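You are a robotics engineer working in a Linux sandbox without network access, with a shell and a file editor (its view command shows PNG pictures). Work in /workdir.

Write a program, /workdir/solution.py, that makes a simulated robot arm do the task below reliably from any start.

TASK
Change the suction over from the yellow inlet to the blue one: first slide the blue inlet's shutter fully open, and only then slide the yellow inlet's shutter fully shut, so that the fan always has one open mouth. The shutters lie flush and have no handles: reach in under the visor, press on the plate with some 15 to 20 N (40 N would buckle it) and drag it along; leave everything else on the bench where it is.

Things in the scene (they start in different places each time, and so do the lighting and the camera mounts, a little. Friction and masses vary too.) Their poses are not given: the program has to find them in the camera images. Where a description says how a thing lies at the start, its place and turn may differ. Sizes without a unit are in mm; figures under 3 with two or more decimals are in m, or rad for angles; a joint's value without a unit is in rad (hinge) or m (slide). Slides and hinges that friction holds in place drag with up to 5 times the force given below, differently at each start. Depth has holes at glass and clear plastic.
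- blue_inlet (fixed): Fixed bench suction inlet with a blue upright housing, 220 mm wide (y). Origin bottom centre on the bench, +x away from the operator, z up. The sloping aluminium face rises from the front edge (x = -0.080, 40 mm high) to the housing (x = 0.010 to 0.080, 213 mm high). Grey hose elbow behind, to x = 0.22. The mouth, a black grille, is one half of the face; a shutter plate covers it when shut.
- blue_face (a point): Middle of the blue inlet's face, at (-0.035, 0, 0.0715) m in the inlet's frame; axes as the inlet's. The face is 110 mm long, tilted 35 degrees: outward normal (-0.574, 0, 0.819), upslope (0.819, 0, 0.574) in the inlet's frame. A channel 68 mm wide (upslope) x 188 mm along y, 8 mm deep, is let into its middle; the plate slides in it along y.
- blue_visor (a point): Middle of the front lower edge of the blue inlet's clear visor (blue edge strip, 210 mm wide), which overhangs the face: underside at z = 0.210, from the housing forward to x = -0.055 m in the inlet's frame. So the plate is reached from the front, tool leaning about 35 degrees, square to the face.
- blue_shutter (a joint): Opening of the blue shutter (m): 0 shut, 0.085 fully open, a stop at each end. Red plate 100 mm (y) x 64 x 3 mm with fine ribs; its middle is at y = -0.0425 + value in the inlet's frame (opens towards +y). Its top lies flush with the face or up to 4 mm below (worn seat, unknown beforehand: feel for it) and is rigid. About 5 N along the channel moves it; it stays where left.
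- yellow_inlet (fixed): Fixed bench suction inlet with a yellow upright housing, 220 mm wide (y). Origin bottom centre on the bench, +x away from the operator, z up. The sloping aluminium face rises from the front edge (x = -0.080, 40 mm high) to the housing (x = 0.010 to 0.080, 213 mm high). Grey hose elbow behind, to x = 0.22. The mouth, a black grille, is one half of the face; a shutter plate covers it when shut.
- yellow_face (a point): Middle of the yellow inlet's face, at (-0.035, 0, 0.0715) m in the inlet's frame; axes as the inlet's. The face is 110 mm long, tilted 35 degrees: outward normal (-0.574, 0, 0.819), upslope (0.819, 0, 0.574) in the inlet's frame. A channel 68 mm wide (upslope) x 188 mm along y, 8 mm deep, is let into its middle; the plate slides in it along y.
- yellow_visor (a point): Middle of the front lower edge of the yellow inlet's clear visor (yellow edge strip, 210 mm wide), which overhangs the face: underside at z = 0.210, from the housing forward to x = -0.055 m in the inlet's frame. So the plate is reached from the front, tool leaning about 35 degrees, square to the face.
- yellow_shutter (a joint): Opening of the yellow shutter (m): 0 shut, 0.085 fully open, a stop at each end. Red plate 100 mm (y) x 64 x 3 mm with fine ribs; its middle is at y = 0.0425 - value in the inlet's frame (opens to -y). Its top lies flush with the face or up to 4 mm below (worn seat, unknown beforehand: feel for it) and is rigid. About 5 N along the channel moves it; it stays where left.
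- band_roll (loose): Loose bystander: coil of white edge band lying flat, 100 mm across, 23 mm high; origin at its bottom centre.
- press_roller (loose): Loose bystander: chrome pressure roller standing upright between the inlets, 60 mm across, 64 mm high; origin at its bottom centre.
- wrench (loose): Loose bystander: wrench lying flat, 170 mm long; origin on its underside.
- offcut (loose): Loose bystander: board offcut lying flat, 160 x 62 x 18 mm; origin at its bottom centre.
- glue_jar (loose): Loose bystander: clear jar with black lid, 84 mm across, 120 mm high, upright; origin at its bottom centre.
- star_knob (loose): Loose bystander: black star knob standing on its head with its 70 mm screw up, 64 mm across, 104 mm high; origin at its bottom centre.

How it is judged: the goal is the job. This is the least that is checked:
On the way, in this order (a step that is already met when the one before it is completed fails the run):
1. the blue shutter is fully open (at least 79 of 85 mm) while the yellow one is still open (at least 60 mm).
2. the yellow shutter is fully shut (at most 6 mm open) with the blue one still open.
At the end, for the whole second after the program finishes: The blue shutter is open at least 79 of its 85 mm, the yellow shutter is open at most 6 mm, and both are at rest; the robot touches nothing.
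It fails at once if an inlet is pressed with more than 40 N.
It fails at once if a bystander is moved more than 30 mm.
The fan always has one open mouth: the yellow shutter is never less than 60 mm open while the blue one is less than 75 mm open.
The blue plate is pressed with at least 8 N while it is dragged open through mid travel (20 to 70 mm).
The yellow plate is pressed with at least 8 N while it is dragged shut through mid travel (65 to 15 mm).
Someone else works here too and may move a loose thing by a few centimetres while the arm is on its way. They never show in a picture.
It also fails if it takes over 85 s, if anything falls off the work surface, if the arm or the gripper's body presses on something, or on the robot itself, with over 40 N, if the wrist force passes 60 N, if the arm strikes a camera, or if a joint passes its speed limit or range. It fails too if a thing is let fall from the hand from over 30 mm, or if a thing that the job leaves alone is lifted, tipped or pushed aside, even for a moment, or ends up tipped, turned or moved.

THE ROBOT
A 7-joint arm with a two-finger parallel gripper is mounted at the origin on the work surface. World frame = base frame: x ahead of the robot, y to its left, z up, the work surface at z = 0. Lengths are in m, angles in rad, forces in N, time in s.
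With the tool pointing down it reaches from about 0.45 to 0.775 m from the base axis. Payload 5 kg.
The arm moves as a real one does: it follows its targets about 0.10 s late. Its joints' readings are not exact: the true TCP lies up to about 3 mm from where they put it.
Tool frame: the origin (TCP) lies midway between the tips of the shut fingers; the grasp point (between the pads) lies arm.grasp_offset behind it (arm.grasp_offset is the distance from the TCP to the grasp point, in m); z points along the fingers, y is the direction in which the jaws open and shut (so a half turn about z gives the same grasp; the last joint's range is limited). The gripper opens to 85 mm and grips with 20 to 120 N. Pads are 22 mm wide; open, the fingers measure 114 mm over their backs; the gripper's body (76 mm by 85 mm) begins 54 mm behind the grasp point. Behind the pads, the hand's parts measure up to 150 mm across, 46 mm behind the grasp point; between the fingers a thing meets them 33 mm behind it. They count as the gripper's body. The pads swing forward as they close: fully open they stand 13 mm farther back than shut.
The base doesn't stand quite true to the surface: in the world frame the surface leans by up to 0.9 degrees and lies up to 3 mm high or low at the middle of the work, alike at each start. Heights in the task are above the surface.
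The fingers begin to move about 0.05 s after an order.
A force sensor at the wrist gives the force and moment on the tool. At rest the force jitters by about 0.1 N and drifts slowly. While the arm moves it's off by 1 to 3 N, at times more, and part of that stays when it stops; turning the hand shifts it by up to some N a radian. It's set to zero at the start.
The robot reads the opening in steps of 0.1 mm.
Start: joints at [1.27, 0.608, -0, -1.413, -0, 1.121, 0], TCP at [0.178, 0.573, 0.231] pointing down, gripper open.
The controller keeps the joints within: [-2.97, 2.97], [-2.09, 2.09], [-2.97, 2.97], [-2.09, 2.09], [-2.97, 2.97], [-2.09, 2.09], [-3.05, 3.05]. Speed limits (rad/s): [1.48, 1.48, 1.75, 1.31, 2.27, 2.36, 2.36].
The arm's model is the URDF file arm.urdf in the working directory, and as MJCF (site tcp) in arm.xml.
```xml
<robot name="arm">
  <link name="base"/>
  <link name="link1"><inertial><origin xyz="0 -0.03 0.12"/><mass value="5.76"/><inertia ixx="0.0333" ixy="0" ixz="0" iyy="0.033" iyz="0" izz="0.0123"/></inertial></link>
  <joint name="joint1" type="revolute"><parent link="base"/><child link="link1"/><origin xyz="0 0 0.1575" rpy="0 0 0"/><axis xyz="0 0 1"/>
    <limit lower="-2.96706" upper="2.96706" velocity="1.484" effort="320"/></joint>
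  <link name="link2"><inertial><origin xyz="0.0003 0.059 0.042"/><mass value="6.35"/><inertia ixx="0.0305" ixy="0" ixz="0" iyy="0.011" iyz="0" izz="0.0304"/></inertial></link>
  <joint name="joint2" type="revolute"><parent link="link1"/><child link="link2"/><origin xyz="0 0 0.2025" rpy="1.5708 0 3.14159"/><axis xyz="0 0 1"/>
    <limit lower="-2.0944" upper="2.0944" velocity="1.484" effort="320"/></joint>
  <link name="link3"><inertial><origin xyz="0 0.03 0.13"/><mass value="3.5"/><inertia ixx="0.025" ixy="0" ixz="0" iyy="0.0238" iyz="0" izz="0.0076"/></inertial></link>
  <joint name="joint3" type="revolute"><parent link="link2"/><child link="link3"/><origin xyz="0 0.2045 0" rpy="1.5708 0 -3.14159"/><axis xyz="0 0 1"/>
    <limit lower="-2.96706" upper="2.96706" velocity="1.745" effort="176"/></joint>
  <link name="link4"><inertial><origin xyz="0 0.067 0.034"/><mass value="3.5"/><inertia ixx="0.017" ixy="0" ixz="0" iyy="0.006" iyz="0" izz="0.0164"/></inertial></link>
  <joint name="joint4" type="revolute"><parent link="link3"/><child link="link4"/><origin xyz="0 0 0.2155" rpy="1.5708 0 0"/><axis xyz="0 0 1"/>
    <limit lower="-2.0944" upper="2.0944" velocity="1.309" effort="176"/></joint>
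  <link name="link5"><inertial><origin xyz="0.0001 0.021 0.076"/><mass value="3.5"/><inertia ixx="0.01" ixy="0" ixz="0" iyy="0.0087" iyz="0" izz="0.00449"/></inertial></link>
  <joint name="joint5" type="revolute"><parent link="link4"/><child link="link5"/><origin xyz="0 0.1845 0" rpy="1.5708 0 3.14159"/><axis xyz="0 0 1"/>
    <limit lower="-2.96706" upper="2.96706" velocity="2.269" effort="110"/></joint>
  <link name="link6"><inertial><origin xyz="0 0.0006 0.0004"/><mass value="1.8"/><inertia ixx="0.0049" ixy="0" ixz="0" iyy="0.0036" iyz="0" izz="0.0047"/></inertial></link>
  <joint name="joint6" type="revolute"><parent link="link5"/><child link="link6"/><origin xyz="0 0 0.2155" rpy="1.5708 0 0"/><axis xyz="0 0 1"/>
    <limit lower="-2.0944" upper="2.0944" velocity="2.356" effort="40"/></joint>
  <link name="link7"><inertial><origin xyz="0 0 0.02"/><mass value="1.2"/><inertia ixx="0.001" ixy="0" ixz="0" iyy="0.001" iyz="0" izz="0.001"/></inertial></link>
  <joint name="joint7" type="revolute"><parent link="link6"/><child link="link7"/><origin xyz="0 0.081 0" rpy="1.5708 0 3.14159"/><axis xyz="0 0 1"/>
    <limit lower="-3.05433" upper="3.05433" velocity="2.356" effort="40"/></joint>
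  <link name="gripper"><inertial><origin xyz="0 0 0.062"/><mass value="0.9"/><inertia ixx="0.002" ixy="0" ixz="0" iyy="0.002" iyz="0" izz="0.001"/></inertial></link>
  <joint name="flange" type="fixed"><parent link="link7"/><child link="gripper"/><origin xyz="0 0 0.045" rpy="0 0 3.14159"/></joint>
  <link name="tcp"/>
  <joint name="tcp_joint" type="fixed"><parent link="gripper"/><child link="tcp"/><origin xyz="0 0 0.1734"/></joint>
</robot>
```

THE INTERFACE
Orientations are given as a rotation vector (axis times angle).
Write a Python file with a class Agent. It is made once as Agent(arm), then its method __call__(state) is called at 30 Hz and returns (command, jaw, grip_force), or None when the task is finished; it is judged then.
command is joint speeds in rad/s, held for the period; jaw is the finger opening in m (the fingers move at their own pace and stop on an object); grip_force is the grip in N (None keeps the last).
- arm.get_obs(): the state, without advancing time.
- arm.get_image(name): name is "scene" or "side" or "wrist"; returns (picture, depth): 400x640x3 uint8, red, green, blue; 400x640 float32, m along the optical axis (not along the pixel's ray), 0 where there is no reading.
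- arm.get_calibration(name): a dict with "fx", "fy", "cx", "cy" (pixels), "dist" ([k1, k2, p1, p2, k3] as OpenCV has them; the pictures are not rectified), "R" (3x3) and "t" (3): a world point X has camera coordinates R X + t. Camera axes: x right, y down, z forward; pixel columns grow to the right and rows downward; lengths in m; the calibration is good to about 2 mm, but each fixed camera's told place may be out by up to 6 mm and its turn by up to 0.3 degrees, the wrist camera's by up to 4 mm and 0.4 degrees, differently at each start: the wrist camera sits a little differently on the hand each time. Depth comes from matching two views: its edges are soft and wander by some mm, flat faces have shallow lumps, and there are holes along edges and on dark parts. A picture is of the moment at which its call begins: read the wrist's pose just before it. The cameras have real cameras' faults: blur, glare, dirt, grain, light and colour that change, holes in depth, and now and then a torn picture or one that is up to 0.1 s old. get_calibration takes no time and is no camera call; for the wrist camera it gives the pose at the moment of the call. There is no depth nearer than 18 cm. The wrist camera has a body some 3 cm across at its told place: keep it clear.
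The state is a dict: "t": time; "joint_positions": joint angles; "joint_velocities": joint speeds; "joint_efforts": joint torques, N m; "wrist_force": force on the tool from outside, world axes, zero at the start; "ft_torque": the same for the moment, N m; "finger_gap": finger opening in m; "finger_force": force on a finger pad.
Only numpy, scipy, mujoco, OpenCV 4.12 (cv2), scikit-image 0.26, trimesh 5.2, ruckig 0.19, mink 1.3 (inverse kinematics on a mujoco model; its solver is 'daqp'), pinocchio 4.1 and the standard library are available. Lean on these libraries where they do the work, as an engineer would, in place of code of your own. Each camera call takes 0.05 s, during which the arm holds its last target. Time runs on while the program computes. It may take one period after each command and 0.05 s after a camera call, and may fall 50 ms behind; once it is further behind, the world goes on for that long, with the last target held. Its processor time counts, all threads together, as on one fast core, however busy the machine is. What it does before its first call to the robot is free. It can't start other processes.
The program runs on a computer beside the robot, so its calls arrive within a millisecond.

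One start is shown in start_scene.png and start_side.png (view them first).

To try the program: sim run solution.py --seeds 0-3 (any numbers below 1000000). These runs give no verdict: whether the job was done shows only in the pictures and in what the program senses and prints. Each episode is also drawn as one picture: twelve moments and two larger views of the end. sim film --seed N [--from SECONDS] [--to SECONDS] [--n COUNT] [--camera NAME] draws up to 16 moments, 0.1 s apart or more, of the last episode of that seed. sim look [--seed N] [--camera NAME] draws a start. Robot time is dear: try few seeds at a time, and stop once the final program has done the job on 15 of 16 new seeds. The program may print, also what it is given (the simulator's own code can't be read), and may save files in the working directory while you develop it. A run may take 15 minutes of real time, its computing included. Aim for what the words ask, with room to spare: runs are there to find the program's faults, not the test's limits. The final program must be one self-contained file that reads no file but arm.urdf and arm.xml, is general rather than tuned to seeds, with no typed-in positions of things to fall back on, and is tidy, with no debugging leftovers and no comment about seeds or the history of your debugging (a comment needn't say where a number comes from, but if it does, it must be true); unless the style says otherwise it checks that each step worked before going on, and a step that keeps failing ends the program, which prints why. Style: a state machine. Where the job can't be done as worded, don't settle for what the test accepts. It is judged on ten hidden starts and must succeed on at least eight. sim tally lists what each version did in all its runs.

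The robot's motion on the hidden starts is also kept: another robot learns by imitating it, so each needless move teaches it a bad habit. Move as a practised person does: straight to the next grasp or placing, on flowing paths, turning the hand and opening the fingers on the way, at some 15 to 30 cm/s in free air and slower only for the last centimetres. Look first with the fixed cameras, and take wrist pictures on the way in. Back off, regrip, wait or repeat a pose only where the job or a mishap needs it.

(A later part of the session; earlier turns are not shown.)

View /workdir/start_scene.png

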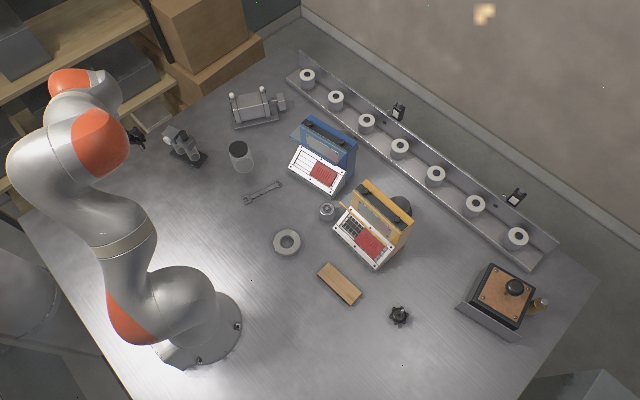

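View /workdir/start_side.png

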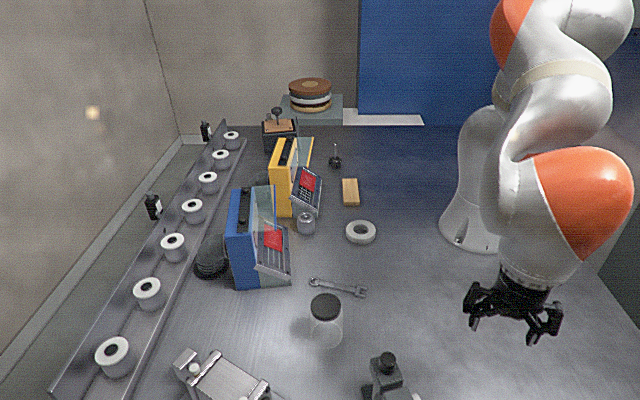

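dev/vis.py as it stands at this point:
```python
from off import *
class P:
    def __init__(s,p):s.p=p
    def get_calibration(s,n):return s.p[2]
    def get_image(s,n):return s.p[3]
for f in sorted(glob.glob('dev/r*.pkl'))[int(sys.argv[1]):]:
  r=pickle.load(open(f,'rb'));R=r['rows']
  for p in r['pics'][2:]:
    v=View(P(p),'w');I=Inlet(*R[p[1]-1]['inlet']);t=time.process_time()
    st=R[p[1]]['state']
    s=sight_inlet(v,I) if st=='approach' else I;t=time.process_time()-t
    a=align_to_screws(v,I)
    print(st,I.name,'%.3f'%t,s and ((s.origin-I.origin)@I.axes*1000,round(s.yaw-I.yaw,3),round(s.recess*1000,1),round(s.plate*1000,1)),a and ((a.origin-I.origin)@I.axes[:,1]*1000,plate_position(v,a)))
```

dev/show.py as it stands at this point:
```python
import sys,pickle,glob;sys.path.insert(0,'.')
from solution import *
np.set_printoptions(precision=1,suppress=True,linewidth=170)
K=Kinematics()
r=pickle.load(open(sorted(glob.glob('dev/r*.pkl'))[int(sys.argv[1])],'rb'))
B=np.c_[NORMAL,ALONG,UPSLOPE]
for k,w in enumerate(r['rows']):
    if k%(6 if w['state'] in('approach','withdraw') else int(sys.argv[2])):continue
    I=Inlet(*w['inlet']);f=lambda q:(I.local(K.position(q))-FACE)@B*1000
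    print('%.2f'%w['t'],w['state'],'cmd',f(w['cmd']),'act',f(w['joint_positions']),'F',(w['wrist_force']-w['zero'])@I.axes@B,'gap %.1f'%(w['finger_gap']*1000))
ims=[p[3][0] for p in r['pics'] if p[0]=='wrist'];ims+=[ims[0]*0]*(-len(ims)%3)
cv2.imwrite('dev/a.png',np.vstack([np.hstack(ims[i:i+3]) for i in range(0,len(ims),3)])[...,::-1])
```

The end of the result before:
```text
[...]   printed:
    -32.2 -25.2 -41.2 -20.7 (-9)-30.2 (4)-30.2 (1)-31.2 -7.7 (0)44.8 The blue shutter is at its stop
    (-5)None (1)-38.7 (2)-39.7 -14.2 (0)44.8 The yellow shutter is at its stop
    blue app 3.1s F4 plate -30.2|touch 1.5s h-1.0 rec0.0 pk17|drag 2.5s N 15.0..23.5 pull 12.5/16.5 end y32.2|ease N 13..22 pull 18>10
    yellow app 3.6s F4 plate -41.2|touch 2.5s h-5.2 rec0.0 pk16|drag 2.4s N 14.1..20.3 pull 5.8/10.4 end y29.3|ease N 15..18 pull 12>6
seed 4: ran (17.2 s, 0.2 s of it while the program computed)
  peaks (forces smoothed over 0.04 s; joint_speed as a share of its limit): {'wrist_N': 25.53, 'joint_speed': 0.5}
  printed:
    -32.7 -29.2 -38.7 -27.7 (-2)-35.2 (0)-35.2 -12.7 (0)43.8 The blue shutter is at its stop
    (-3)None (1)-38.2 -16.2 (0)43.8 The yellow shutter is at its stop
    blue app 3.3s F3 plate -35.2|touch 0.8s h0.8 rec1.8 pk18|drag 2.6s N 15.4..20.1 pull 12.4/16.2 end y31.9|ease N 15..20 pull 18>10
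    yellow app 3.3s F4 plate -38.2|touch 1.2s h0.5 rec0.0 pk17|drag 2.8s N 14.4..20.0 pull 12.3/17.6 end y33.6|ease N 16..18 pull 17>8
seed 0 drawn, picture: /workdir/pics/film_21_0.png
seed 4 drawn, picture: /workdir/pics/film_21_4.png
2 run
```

```bash
cd /workdir; python3 dev/vis.py 1 | sed 's/np.float64//g'; python3 dev/show.py 1 1 | awk '$2!="approach" && $2!="withdraw"' | sed -n '38,135p'; cp dev/a.png dev/b.png; python3 dev/show.py 2 1 >/dev/null
```

View /workdir/dev/b.png

View /workdir/dev/a.png

```text
approach blue 0.014 (array([ 1.086, -2.   , -1.445]), (0.013), (2.0), (-35.2)) ((-2.000000000000008), (-0.034249999999999975))
approach blue 0.013 (array([0.682, 0.   , 0.295]), (0.001), (1.8), (-35.2)) ((0.0), (-0.035249999999999976))
drag blue 0.000 (array([0., 0., 0.]), (0.0), (1.8), (-35.2)) ((0.9999999999999974), (-0.013749999999999957))
check blue 0.000 (array([0., 0., 0.]), (0.0), (1.8), (-35.2)) ((0.0), (0.043750000000000094))
approach yellow 0.014 (array([-1.221, -3.   , -1.508]), (-0.002), 0.0, (-38.7)) ((-2.0000000000000115), None)
approach yellow 0.012 (array([0.662, 1.   , 0.039]), (0.005), 0.0, (-38.2)) ((0.9999999999999868), (-0.03824999999999998))
drag yellow 0.000 (array([0., 0., 0.]), (0.0), 0.0, (-38.2)) ((1.0000000000000158), (-0.01724999999999996))
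check yellow 0.000 (array([0., 0., 0.]), (0.0), 0.0, (-38.2)) ((0.0), (0.043750000000000094))
approach blue 0.019 (array([ 7.775, -9.   , -2.854]), (0.0), (0.0), (-30.2)) ((-6.999999999999992), (-0.030249999999999968))
approach blue 0.017 (array([-6.534,  4.   ,  3.962]), (-0.002), (0.0), (-30.2)) ((3.0000000000000093), (-0.03074999999999997))
approach blue 0.013 (array([0.752, 1.   , 0.379]), (0.0), (0.0), (-31.2)) ((1.0000000000000184), (-0.03124999999999997))
drag blue 0.000 (array([0., 0., 0.]), (0.0), (0.0), (-30.2)) ((1.0000000000000184), (-0.008749999999999952))
check blue 0.000 (array([0., 0., 0.]), (0.0), (0.0), (-30.2)) ((0.0), (0.044750000000000095))
approach yellow 0.016 (array([-0.12 , -4.999,  1.488]), (0.013), 0.0, (-41.2)) ((-6.000000000000015), None)
approach yellow 0.013 (array([ 0.568,  1.   , -0.08 ]), (0.003), (3.2), (-38.7)) ((1.0000000000000009), (-0.03774999999999998))
approach yellow 0.014 (array([0.708, 2.   , 0.002]), (0.012), (3.3), (-39.7)) ((1.0000000000000009), (-0.03824999999999998))
drag yellow 0.000 (array([0., 0., 0.]), (0.0), 0.0, (-41.2)) ((2.0000000000000018), (-0.01624999999999996))
check yellow 0.000 (array([0., 0., 0.]), (0.0), 0.0, (-41.2)) ((0.0), (0.044750000000000095))
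4.81 drag cmd [  0.8 -36.8 -11. ] act [  0.8 -43.5 -11.1] F [ 19.7 -13.3   0.6] gap 0.0
4.84 drag cmd [  0.8 -35.2 -11. ] act [  0.8 -42.3 -11.1] F [ 19.6 -12.6   0.9] gap 0.0
4.88 drag cmd [  0.8 -33.5 -11. ] act [  0.8 -40.9 -11.1] F [ 19.2 -12.2   0.8] gap 0.0
4.91 drag cmd [  0.8 -31.8 -11. ] act [  0.8 -39.5 -11.1] F [ 18.3 -12.7   0.1] gap 0.0
4.94 drag cmd [  0.8 -30.2 -11. ] act [  0.9 -37.9 -11.1] F [ 18.5 -12.6  -0.3] gap 0.0
4.97 drag cmd [  0.8 -28.5 -11. ] act [  0.9 -36.3 -11.1] F [ 18.2 -12.7  -0.2] gap 0.0
5.01 drag cmd [  0.8 -26.8 -11. ] act [  0.9 -34.6 -11.1] F [ 18.  -12.4  -0.4] gap 0.0
5.04 drag cmd [  0.8 -25.2 -11. ] act [  0.9 -33.  -11.1] F [ 17.5 -12.3  -0. ] gap 0.0
5.08 drag cmd [  0.9 -23.5 -11. ] act [  0.9 -31.3 -11.1] F [ 17.8 -11.8  -0.4] gap 0.0
5.11 drag cmd [  0.9 -21.8 -11. ] act [  0.9 -29.6 -11.1] F [ 17.3 -12.3  -0.5] gap 0.0
5.14 drag cmd [  0.9 -20.2 -11. ] act [  0.9 -28.  -11.1] F [ 17.4 -11.9  -0.3] gap 0.0
5.17 drag cmd [  0.9 -18.5 -11. ] act [  0.9 -26.3 -11.1] F [ 17.4 -12.3  -0.2] gap 0.0
5.21 drag cmd [  0.9 -16.8 -11. ] act [  0.9 -24.6 -11.1] F [ 16.9 -12.6  -0.2] gap 0.0
5.29 drag cmd [  0.9 -15.2 -11. ] act [  0.9 -21.1 -11.1] F [ 17.  -11.7   0.1] gap 0.0
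5.33 drag cmd [  0.9 -13.5 -11. ] act [  0.9 -20.2 -11.1] F [ 17.1 -13.   -0.2] gap 0.0
5.36 drag cmd [  0.9 -11.8 -11. ] act [  0.9 -19.1 -11.1] F [ 17.6 -12.8  -0.8] gap 0.0
5.39 drag cmd [  0.9 -10.2 -11. ] act [  0.9 -17.7 -11.1] F [ 17.9 -12.9  -0.8] gap 0.0
5.42 drag cmd [  0.9  -8.5 -11. ] act [  0.9 -16.2 -11.1] F [ 17.4 -12.7  -0.9] gap 0.0
5.46 drag cmd [  0.9  -6.8 -11. ] act [  0.9 -14.6 -11.1] F [ 17.1 -12.9  -0.8] gap 0.0
5.49 drag cmd [  0.9  -5.2 -11. ] act [  0.9 -12.9 -11.1] F [ 16.4 -12.7  -0.5] gap 0.0
5.53 drag cmd [  0.9  -3.5 -11. ] act [  1.  -11.3 -11.1] F [ 16.2 -12.7  -1.1] gap 0.0
5.56 drag cmd [  0.9  -1.8 -11. ] act [  1.   -9.6 -11.1] F [ 16.8 -12.3  -0.6] gap 0.0
5.59 drag cmd [  0.9  -0.2 -11. ] act [  1.   -8.  -11.1] F [ 17.1 -12.1  -0.4] gap 0.0
5.62 drag cmd [  0.9   1.5 -11. ] act [  1.   -6.3 -11.1] F [ 17.4 -12.4  -0.9] gap 0.0
5.66 drag cmd [  0.9   3.2 -11. ] act [  1.   -4.6 -11.1] F [ 17.5 -12.   -1. ] gap 0.0
5.69 drag cmd [  0.9   4.8 -11. ] act [  1.   -3.  -11.1] F [ 17.3 -12.8  -0.5] gap 0.0
5.72 drag cmd [  1.    6.5 -11. ] act [  1.   -1.3 -11.1] F [ 17.6 -12.8  -0.5] gap 0.0
5.76 drag cmd [  1.    8.2 -11. ] act [  1.    0.4 -11.1] F [ 17.2 -12.6  -0.5] gap 0.0
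5.79 drag cmd [  1.    9.8 -11. ] act [  1.    2.  -11.2] F [ 17.5 -12.6  -0.9] gap 0.0
5.83 drag cmd [  1.   11.5 -11. ] act [  1.    3.7 -11.2] F [ 17.  -13.   -1.2] gap 0.0
5.86 drag cmd [  1.   13.2 -11. ] act [  1.    5.4 -11.2] F [ 16.8 -13.   -1.4] gap 0.0
5.89 drag cmd [  1.   14.8 -11. ] act [  1.    7.  -11.2] F [ 16.8 -13.   -1.6] gap 0.0
5.92 drag cmd [  1.   16.5 -11. ] act [  1.    8.7 -11.2] F [ 16.9 -13.1  -1.7] gap 0.0
5.96 drag cmd [  1.   18.2 -11. ] act [  1.   10.4 -11.2] F [ 16.8 -12.8  -1.7] gap 0.0
5.99 drag cmd [  1.   19.8 -11. ] act [  1.   12.  -11.2] F [ 16.9 -12.9  -1.4] gap 0.0
6.03 drag cmd [  1.   21.4 -11. ] act [  1.   13.7 -11.2] F [ 16.9 -12.8  -1.5] gap 0.0
6.06 drag cmd [  1.   22.8 -11. ] act [  1.   15.4 -11.2] F [ 16.4 -12.2  -1.5] gap 0.0
6.09 drag cmd [  1.  24. -11.] act [  1.   17.  -11.2] F [ 16.7 -12.3  -1.6] gap 0.0
6.12 drag cmd [  1.   25.1 -11. ] act [  1.   18.6 -11.2] F [ 16.7 -12.6  -2.1] gap 0.0
6.16 drag cmd [  0.9  26.  -11. ] act [  1.   20.1 -11.2] F [ 16.4 -12.5  -2.1] gap 0.0
6.19 drag cmd [  1.   26.8 -11. ] act [  1.   21.5 -11.2] F [ 17.4 -12.   -2. ] gap 0.0
6.22 drag cmd [  0.9  27.5 -11. ] act [  1.   22.7 -11.2] F [ 17.1 -11.8  -1.3] gap 0.0
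6.26 drag cmd [  0.9  28.  -11. ] act [  1.   23.7 -11.2] F [ 17.4 -12.1  -1.7] gap 0.0
6.29 drag cmd [  1.   28.5 -11. ] act [  1.   24.6 -11.2] F [ 17.6 -12.3  -2. ] gap 0.0
6.33 drag cmd [  0.9  28.9 -11. ] act [  1.   25.4 -11.2] F [ 17.3 -12.3  -2.1] gap 0.0
6.36 drag cmd [  0.9  29.2 -11. ] act [  1.   26.  -11.2] F [ 17.4 -12.5  -2.2] gap 0.0
6.39 drag cmd [  0.9  29.5 -11. ] act [  1.   26.6 -11.2] F [ 17.1 -12.5  -1.7] gap 0.0
6.42 drag cmd [  0.9  29.8 -11. ] act [  1.   27.1 -11.2] F [ 17.  -12.3  -2.2] gap 0.0
6.46 drag cmd [  0.9  30.1 -11. ] act [  1.   27.5 -11.2] F [ 17.2 -12.5  -2.2] gap 0.0
6.49 drag cmd [  0.9  30.3 -11. ] act [  1.   27.8 -11.2] F [ 17.3 -12.2  -1.9] gap 0.0
6.53 drag cmd [  0.9  30.6 -11. ] act [  1.   28.1 -11.2] F [ 17.3 -12.3  -1.9] gap 0.0
6.56 drag cmd [  0.9  30.9 -11. ] act [  1.   28.4 -11.2] F [ 17.5 -12.2  -1.9] gap 0.0
6.59 drag cmd [  0.9  31.1 -11. ] act [  1.   28.7 -11.2] F [ 17.6 -12.2  -2.2] gap 0.0
6.62 drag cmd [  0.9  31.4 -11. ] act [  1.   29.  -11.2] F [ 17.6 -12.3  -1.9] gap 0.0
6.66 drag cmd [  0.9  31.7 -11. ] act [  1.   29.2 -11.2] F [ 17.6 -12.5  -2.1] gap 0.0
6.69 drag cmd [  0.9  31.9 -11. ] act [  1.   29.5 -11.2] F [ 17.3 -12.4  -1.9] gap 0.0
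6.72 drag cmd [  0.9  32.2 -11. ] act [  1.   29.8 -11.2] F [ 17.3 -12.2  -2. ] gap 0.0
6.76 drag cmd [  0.9  32.5 -11. ] act [  1.   30.  -11.2] F [ 17.2 -12.2  -2.1] gap 0.0
6.79 drag cmd [  0.9  32.7 -11. ] act [  1.   30.3 -11.2] F [ 17.3 -12.3  -2.2] gap 0.0
6.83 drag cmd [  0.9  33.  -11. ] act [  1.   30.6 -11.2] F [ 17.5 -12.2  -1.9] gap 0.0
6.86 drag cmd [  0.9  33.3 -11. ] act [  1.   30.8 -11.2] F [ 17.5 -12.3  -2. ] gap 0.0
6.89 drag cmd [  0.9  33.5 -11. ] act [  1.   31.1 -11.2] F [ 17.4 -12.2  -1.8] gap 0.0
6.92 drag cmd [  0.9  33.8 -11. ] act [  1.   31.4 -11.2] F [ 17.4 -12.1  -1.6] gap 0.0
6.96 drag cmd [  0.9  34.1 -11. ] act [  1.   31.6 -11.2] F [ 17.4 -12.4  -1.7] gap 0.0
6.99 drag cmd [  0.9  34.3 -11. ] act [  1.   31.9 -11.2] F [ 17.7 -14.8  -1.5] gap 0.0
7.03 drag cmd [  1.   33.6 -11. ] act [  0.9  31.9 -11.2] F [ 19.  -16.2  -1.3] gap 0.0
7.06 ease cmd [  1.   32.9 -11. ] act [  0.9  32.  -11.2] F [ 20.  -17.6  -1.1] gap 0.0
7.09 ease cmd [  1.   32.2 -11. ] act [  0.9  31.9 -11.2] F [ 19.7 -16.4  -1.3] gap 0.0
7.12 ease cmd [  1.   32.2 -11. ] act [  0.9  31.8 -11.2] F [ 17.3 -13.4  -1.4] gap 0.0
7.16 ease cmd [  0.9  32.2 -11. ] act [  1.   31.7 -11.2] F [14.8 -9.6 -1.8] gap 0.0
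7.19 check cmd [ 45.3 433.2 -77. ] act [ 45.3 432.6 -77.1] F [12.2 -8.7 -1.1] gap 0.0
10.63 touch cmd [  5.7 -50.3 -11. ] act [  6.2 -50.1 -11.1] F [-0.1 -0.3 -0.1] gap 0.0
10.67 touch cmd [  5.5 -50.3 -11. ] act [  6.1 -50.2 -11. ] F [-0.  -0.2  0.1] gap 0.0
10.70 touch cmd [  5.4 -50.3 -11. ] act [  6.  -50.2 -11. ] F [-0.1 -0.1  0.1] gap 0.0
10.73 touch cmd [  5.2 -50.3 -11. ] act [  5.8 -50.2 -11. ] F [-0.1 -0.3  0.1] gap 0.0
10.77 touch cmd [  5.  -50.3 -11. ] act [  5.6 -50.2 -11. ] F [-0.2 -0.3 -0. ] gap 0.0
10.80 touch cmd [  4.9 -50.3 -11. ] act [  5.5 -50.2 -11. ] F [-0.2 -0.3  0.1] gap 0.0
10.83 touch cmd [  4.7 -50.3 -11. ] act [  5.3 -50.2 -11. ] F [-0.3 -0.1  0.1] gap 0.0
10.87 touch cmd [  4.5 -50.3 -11. ] act [  5.1 -50.2 -11. ] F [ 0.  -0.1 -0.1] gap 0.0
10.90 touch cmd [  4.4 -50.3 -11. ] act [  5.  -50.3 -11. ] F [ 0.1 -0.  -0.2] gap 0.0
10.93 touch cmd [  4.2 -50.3 -11. ] act [  4.8 -50.2 -11. ] F [-0.2  0.2  0. ] gap 0.0
10.97 touch cmd [  4.  -50.3 -11. ] act [  4.6 -50.3 -11. ] F [-0.1  0.1  0.3] gap 0.0
11.00 touch cmd [  3.9 -50.3 -11. ] act [  4.5 -50.2 -11. ] F [-0.1  0.2  0.1] gap 0.0
11.03 touch cmd [  3.7 -50.3 -11. ] act [  4.3 -50.3 -11. ] F [0.  0.1 0.2] gap 0.0
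11.07 touch cmd [  3.5 -50.3 -11. ] act [  4.1 -50.2 -11. ] F [0.1 0.2 0.2] gap 0.0
11.10 touch cmd [  3.4 -50.3 -11. ] act [  4.  -50.3 -11. ] F [ 0.   0.1 -0.1] gap 0.0
11.13 touch cmd [  3.2 -50.3 -11. ] act [  3.8 -50.3 -11. ] F [0.1 0.1 0.1] gap 0.0
11.17 touch cmd [  3.  -50.3 -11. ] act [  3.6 -50.3 -11. ] F [ 0.  -0.2  0.1] gap 0.0
11.20 touch cmd [  2.9 -50.3 -11. ] act [  3.5 -50.3 -11. ] F [-0.1 -0.  -0. ] gap 0.0
11.23 touch cmd [  2.7 -50.3 -11. ] act [  3.3 -50.3 -11. ] F [ 0.  -0.   0.1] gap 0.0
11.27 touch cmd [  2.5 -50.3 -11. ] act [  3.1 -50.2 -11. ] F [0.1 0.1 0.2] gap 0.0
11.30 touch cmd [  2.4 -50.3 -11. ] act [  3.  -50.3 -11. ] F [ 0.  -0.  -0.1] gap 0.0
11.33 touch cmd [  2.2 -50.3 -11. ] act [  2.8 -50.3 -11. ] F [-0.1 -0.1 -0.1] gap 0.0
11.37 touch cmd [  2.  -50.3 -11. ] act [  2.6 -50.3 -11. ] F [ 0.2  0.  -0.2] gap 0.0
11.40 touch cmd [  1.9 -50.3 -11. ] act [  2.5 -50.3 -11. ] F [-0.   0.2 -0.1] gap 0.0
11.43 touch cmd [  1.7 -50.3 -11. ] act [  2.3 -50.3 -11. ] F [ 0.   0.1 -0.1] gap 0.0
11.47 touch cmd [  1.5 -50.3 -11. ] act [  2.1 -50.3 -11. ] F [ 0.1 -0.   0.1] gap 0.0
11.50 touch cmd [  1.4 -50.3 -11. ] act [  2.  -50.3 -11. ] F [-0.3  0.1  0.2] gap 0.0
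```

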